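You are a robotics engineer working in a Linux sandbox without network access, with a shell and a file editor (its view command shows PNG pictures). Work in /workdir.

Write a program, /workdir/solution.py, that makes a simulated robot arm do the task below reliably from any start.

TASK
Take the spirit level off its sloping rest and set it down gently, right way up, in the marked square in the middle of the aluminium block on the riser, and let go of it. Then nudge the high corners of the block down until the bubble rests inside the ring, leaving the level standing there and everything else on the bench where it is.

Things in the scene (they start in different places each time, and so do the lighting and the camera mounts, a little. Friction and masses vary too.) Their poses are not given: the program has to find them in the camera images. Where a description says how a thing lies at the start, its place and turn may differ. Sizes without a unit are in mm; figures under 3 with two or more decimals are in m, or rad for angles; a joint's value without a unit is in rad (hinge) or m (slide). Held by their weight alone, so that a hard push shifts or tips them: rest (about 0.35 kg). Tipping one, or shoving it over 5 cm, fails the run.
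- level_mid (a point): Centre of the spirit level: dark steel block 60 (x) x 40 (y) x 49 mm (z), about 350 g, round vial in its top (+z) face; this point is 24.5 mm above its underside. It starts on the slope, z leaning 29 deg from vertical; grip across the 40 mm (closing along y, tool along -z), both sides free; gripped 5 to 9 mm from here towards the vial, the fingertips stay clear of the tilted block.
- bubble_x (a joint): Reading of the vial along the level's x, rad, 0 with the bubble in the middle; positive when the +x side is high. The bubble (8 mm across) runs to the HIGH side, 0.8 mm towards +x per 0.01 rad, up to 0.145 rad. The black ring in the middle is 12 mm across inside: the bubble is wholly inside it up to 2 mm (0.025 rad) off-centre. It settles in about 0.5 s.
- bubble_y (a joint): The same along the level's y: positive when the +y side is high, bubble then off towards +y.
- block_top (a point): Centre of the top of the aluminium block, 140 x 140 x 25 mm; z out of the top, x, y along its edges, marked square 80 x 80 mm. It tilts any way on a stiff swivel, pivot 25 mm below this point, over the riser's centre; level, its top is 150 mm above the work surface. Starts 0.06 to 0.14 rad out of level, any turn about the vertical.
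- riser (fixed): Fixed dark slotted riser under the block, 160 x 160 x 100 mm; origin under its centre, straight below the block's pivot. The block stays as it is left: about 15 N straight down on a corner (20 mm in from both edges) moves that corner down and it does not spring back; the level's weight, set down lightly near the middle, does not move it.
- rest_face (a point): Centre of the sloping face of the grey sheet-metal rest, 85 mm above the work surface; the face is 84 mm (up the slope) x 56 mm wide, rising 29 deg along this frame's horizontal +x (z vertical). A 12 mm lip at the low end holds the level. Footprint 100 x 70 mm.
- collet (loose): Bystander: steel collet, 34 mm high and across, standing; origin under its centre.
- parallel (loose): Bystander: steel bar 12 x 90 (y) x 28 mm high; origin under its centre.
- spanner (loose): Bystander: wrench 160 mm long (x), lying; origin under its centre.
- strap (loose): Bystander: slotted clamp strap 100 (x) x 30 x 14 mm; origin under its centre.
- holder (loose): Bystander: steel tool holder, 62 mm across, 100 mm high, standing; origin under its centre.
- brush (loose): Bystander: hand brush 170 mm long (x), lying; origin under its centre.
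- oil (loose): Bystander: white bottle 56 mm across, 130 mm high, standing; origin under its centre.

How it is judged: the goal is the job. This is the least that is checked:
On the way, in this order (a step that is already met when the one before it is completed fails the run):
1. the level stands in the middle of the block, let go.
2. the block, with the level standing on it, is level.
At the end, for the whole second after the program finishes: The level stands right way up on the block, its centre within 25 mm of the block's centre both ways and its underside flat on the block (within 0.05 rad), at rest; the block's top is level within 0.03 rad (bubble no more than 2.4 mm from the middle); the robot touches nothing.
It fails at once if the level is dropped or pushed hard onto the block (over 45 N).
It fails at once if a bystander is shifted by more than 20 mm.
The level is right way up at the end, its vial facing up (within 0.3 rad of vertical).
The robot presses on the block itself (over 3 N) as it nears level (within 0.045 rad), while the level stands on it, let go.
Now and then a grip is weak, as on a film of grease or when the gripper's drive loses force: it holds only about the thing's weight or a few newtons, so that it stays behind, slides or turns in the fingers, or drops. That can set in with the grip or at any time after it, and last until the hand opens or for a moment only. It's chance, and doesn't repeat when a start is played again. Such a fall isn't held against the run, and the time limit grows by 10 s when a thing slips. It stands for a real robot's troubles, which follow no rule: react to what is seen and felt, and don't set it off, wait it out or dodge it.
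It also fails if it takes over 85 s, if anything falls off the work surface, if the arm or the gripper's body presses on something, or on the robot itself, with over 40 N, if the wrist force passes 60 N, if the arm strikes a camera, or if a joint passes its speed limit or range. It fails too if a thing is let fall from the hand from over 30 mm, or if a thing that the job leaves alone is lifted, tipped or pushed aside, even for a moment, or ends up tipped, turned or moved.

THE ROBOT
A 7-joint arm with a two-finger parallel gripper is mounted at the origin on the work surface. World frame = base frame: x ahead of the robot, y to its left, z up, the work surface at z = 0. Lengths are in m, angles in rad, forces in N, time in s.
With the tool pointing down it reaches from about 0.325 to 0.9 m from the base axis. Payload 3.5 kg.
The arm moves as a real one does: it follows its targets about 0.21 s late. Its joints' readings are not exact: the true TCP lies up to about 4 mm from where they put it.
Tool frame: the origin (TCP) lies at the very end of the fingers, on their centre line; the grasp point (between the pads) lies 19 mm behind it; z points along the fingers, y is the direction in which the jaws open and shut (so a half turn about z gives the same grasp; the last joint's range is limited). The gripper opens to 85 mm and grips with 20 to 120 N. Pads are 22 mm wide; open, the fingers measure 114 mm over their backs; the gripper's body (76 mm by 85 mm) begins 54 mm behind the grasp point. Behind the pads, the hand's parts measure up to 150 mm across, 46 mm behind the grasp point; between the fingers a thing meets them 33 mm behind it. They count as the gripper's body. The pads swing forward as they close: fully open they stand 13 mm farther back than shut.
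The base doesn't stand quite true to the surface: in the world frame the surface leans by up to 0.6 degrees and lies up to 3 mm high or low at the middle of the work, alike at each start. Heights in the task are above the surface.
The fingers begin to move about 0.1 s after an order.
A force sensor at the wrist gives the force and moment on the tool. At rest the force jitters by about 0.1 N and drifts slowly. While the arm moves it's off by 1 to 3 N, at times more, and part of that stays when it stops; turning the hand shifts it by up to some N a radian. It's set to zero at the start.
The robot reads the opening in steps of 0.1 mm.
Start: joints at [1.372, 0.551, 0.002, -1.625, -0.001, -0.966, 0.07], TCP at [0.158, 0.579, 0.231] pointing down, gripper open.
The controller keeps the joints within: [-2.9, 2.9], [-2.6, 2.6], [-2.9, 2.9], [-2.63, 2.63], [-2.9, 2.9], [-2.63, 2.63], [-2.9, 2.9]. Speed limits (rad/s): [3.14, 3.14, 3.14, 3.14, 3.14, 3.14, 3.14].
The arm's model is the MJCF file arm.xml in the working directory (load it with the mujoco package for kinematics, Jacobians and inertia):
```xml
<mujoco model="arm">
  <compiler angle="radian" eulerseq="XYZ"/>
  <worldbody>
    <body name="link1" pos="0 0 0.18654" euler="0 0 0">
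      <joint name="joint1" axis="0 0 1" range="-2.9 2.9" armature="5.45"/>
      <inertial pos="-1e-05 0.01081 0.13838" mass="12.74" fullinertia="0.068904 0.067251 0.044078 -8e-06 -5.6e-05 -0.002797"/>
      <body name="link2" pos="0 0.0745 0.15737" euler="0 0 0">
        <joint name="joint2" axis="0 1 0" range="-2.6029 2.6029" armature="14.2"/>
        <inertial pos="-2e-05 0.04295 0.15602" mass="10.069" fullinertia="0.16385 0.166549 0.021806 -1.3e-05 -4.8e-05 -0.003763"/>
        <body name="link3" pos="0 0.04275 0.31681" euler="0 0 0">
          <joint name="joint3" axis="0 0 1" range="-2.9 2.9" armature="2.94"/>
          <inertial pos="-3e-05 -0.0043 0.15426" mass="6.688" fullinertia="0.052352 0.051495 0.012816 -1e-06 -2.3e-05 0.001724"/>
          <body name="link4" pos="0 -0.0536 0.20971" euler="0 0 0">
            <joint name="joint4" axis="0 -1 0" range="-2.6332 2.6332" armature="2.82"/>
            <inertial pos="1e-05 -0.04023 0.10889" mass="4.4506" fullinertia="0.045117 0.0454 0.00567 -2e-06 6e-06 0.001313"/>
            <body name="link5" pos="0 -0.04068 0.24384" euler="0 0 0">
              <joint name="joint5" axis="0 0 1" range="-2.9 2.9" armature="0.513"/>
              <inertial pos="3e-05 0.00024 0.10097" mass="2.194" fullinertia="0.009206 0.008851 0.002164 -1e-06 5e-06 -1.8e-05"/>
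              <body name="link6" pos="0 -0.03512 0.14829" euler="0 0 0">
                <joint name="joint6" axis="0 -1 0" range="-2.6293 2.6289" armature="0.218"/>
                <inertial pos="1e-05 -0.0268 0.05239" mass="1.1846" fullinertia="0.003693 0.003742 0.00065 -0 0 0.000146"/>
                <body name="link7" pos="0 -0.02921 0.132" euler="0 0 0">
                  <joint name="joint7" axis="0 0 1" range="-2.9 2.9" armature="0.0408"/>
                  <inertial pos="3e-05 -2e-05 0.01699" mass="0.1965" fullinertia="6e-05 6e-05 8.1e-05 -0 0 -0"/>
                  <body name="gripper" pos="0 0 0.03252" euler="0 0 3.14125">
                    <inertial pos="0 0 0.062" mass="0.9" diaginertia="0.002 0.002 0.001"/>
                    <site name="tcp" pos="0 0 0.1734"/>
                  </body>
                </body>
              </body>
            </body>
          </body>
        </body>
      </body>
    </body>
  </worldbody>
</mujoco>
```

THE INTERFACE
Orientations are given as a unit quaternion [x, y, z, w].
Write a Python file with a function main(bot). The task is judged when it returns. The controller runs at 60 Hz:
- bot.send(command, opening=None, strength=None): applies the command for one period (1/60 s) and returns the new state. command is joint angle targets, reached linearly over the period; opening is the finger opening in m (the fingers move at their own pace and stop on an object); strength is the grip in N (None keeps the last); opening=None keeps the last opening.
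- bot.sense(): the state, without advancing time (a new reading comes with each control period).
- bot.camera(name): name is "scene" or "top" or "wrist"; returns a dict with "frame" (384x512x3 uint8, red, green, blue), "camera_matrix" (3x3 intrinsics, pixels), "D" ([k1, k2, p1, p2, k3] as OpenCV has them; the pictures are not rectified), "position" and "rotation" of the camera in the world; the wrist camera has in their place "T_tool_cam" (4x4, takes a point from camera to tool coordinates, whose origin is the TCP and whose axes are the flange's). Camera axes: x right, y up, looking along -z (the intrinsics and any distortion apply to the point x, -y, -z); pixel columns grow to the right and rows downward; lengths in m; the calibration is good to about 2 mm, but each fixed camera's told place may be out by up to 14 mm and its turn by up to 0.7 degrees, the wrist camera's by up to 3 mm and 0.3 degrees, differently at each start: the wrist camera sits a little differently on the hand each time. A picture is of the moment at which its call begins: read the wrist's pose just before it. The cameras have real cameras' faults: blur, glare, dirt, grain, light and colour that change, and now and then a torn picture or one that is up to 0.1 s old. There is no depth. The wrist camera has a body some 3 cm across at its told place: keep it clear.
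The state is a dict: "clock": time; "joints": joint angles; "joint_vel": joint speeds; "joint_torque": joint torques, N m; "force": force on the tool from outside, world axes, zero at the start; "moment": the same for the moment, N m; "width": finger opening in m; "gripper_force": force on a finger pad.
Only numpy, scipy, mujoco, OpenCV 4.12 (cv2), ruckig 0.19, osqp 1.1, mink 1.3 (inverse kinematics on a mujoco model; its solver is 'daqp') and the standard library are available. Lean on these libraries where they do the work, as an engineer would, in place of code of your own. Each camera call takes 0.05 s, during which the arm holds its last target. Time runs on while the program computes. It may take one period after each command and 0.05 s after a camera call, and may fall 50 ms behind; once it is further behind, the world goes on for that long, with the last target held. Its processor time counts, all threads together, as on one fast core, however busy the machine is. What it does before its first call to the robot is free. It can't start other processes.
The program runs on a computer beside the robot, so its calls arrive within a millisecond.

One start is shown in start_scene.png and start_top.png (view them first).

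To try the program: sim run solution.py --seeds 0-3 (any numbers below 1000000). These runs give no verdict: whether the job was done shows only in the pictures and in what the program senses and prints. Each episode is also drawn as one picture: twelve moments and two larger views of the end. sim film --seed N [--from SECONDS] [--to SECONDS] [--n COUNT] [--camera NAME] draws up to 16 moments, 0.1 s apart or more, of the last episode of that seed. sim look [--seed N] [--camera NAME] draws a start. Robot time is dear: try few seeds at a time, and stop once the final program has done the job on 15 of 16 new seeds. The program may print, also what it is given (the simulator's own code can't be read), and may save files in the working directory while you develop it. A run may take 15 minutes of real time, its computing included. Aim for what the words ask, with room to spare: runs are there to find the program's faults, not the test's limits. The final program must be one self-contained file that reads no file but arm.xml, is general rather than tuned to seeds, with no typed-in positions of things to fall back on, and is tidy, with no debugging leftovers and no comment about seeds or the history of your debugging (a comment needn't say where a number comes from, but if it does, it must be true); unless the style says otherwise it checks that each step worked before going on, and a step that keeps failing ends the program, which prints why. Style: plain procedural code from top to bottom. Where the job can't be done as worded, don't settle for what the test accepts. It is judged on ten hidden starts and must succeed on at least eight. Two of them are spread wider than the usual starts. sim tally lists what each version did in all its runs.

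View /workdir/start_scene.png

View /workdir/start_top.png

```bash
cd /workdir; ls -la; sim --help; sim run --help; sim look --help; nproc; python -V
```

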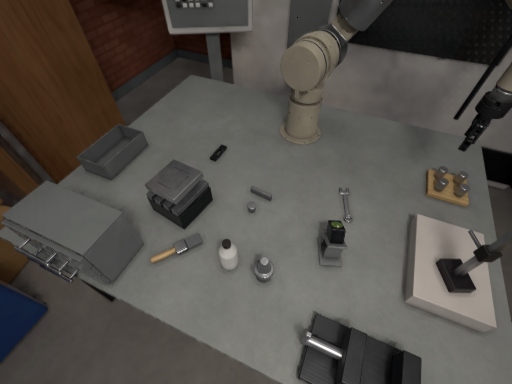

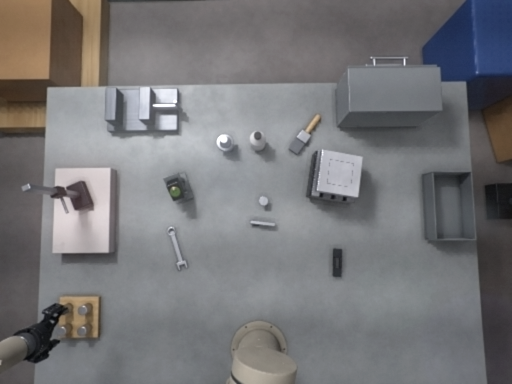

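```text
total 412
drwxr-xr-x  3 agent agent   4096 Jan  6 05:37 .
drwxr-xr-x 23 root  root    4096 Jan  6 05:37 ..
-rw-r--r--  1 agent agent   2423 Jan  1  1970 arm.xml
drwxr-xr-x  2 agent agent   4096 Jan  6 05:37 pics
-rw-r--r--  1 agent agent 196037 Jan  1  1970 start_scene.png
-rw-r--r--  1 agent agent 205202 Jan  1  1970 start_top.png
usage: sim [-h] {run,look,film,tally} ...

positional arguments:
  {run,look,film,tally}

options:
  -h, --help            show this help message and exit
usage: sim run [-h] [--seeds SEEDS] [--film] program

positional arguments:
  program

options:
  -h, --help     show this help message and exit
  --seeds SEEDS
  --film
usage: sim look [-h] [--seed SEED] [--camera CAMERA]

options:
  -h, --help       show this help message and exit
  --seed SEED
  --camera CAMERA
4
Python 3.13.15
```

```bash
cd /workdir; for s in 0 1 2 3 4 5 6 7; do sim look --seed $s --camera top; done; sim look --seed 0 --camera wrist; sim look --seed 0;  ls pics; sim tally; python -c "import matplotlib, PIL"
```

```text
picture: /workdir/pics/look_1.png
picture: /workdir/pics/look_2.png
picture: /workdir/pics/look_3.png
picture: /workdir/pics/look_4.png
picture: /workdir/pics/look_5.png
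picture: /workdir/pics/look_6.png
picture: /workdir/pics/look_7.png
picture: /workdir/pics/look_8.png
picture: /workdir/pics/look_9.png
picture: /workdir/pics/look_10.png
look_1.png
look_10.png
look_2.png
look_3.png
look_4.png
look_5.png
look_6.png
look_7.png
look_8.png
look_9.png
no runs yet
Traceback (most recent call last):
  File "<string>", line 1, in <module>
    import matplotlib, PIL
ModuleNotFoundError: No module named 'matplotlib'
```

```bash
cd /workdir; python -c "
import cv2,numpy as np
I=[cv2.imread(f'pics/look_{i}.png') for i in range(1,11)]
print([i.shape for i in I])
cv2.imwrite('m.png',np.vstack([np.hstack(I[i:i+3]) for i in (0,3,6)]))"
```

View /workdir/m.png

```text
[(384, 512, 3), (384, 512, 3), (384, 512, 3), (384, 512, 3), (384, 512, 3), (384, 512, 3), (384, 512, 3), (384, 512, 3), (384, 512, 3), (384, 512, 3)]
```

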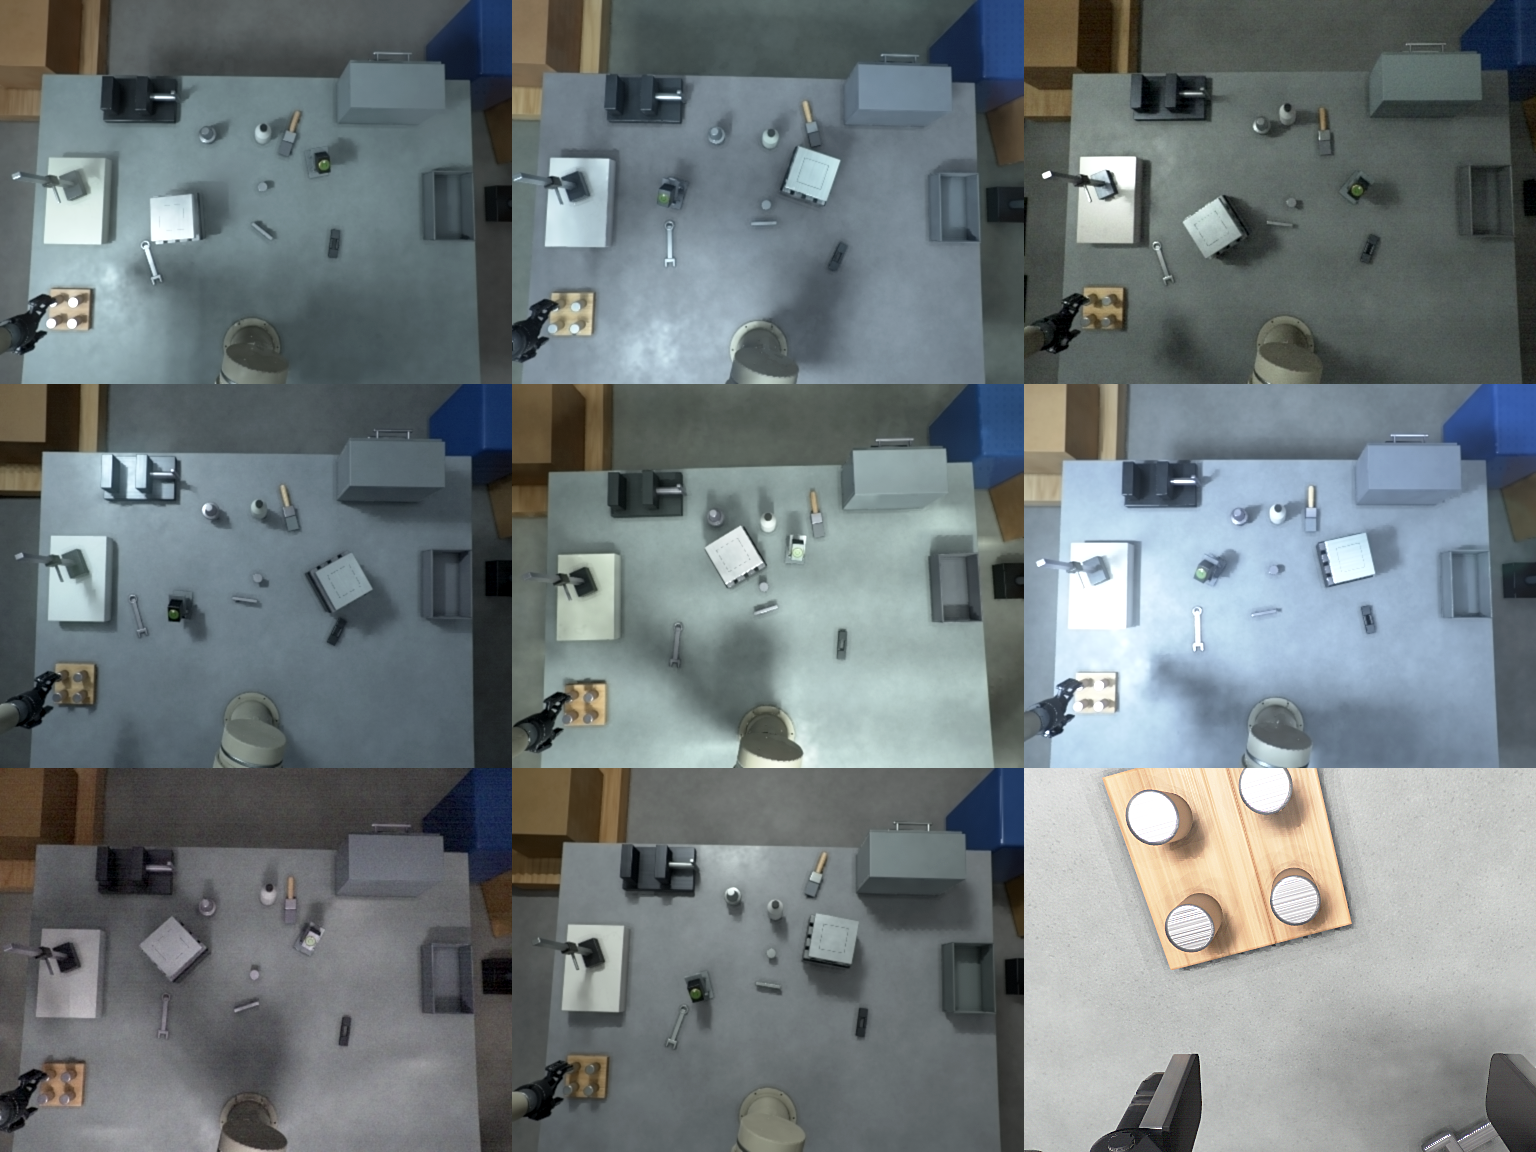

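```bash
cd /workdir; mkdir -p d; cat > probe0.py <<'E'
import numpy as np, pickle, time
def main(bot):
    np.set_printoptions(precision=4,suppress=True)
    s=bot.sense(); print(s)
    o={}
    for n in ("top","scene","wrist"):
        c=bot.camera(n); o[n]=c
        print(n,{k:v for k,v in c.items() if k!='frame'})
    pickle.dump(o,open('d/p0.pkl','wb'))
E
sim run probe0.py --seeds 0; ls d
```

```text
seed 0: ran (1.45 s)
  peaks (forces smoothed over 0.04 s; joint_speed as a share of its limit): {'wrist_N': 0.16, 'joint_speed': 0.0}
  printed:
    {'clock': 0.0, 'joints': array([ 1.3718,  0.5514,  0.0033, -1.6246,  0.0001, -0.9656,  0.0703]), 'joint_vel': array([-0.0032, -0.0003, -0.0023,  0.0003, -0.0004,  0.0012,  0.0004]), 'joint_torque': array([ -0.3408, -69.9508,  -5.8268,  18.8858,  -1.2467,  -0.0839,
             0.0349]), 'force': array([0., 0., 0.]), 'moment': array([-0.0043, -0.0028, -0.0064]), 'gripper_force': 0.0, 'width': 0.085442}
    top {'camera_matrix': array([[350.6773,   0.    , 255.5   ],
           [  0.    , 350.6773, 191.5   ],
           [  0.    ,   0.    ,   1.    ]]), 'D': array([-0.05,  0.06,  0.  ,  0.  ,  0.  ]), 'position': array([ 0.459 , -0.0153,  1.2677]), 'rotation': array([ 0.0271, -0.0221, -0.7048,  0.7085])}
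    scene {'camera_matrix': array([[263.6089,   0.    , 255.5   ],
           [  0.    , 263.6089, 191.5   ],
           [  0.    ,   0.    ,   1.    ]]), 'D': array([-0.0091,  0.0116,  0.    ,  0.    ,  0.    ]), 'position': array([1.0535, 0.1787, 0.8231]), 'rotation': array([0.1928, 0.2657, 0.7804, 0.5322])}
    wrist {'camera_matrix': array([[485.28,   0.  , 262.46],
           [  0.  , 485.28, 194.38],
           [  0.  ,   0.  ,   1.  ]]), 'D': array([0.0331, 0.    , 0.    , 0.    , 0.    ]), 'T_tool_cam': array([[ 0.0003,  0.9564,  0.292 ,  0.0744],
           [ 1.    , -0.    , -0.0008, -0.0165],
           [-0.0007,  0.292 , -0.9564, -0.142 ],
           [ 0.    ,  0.    ,  0.    ,  1.    ]])}
1 run
p0.pkl
```

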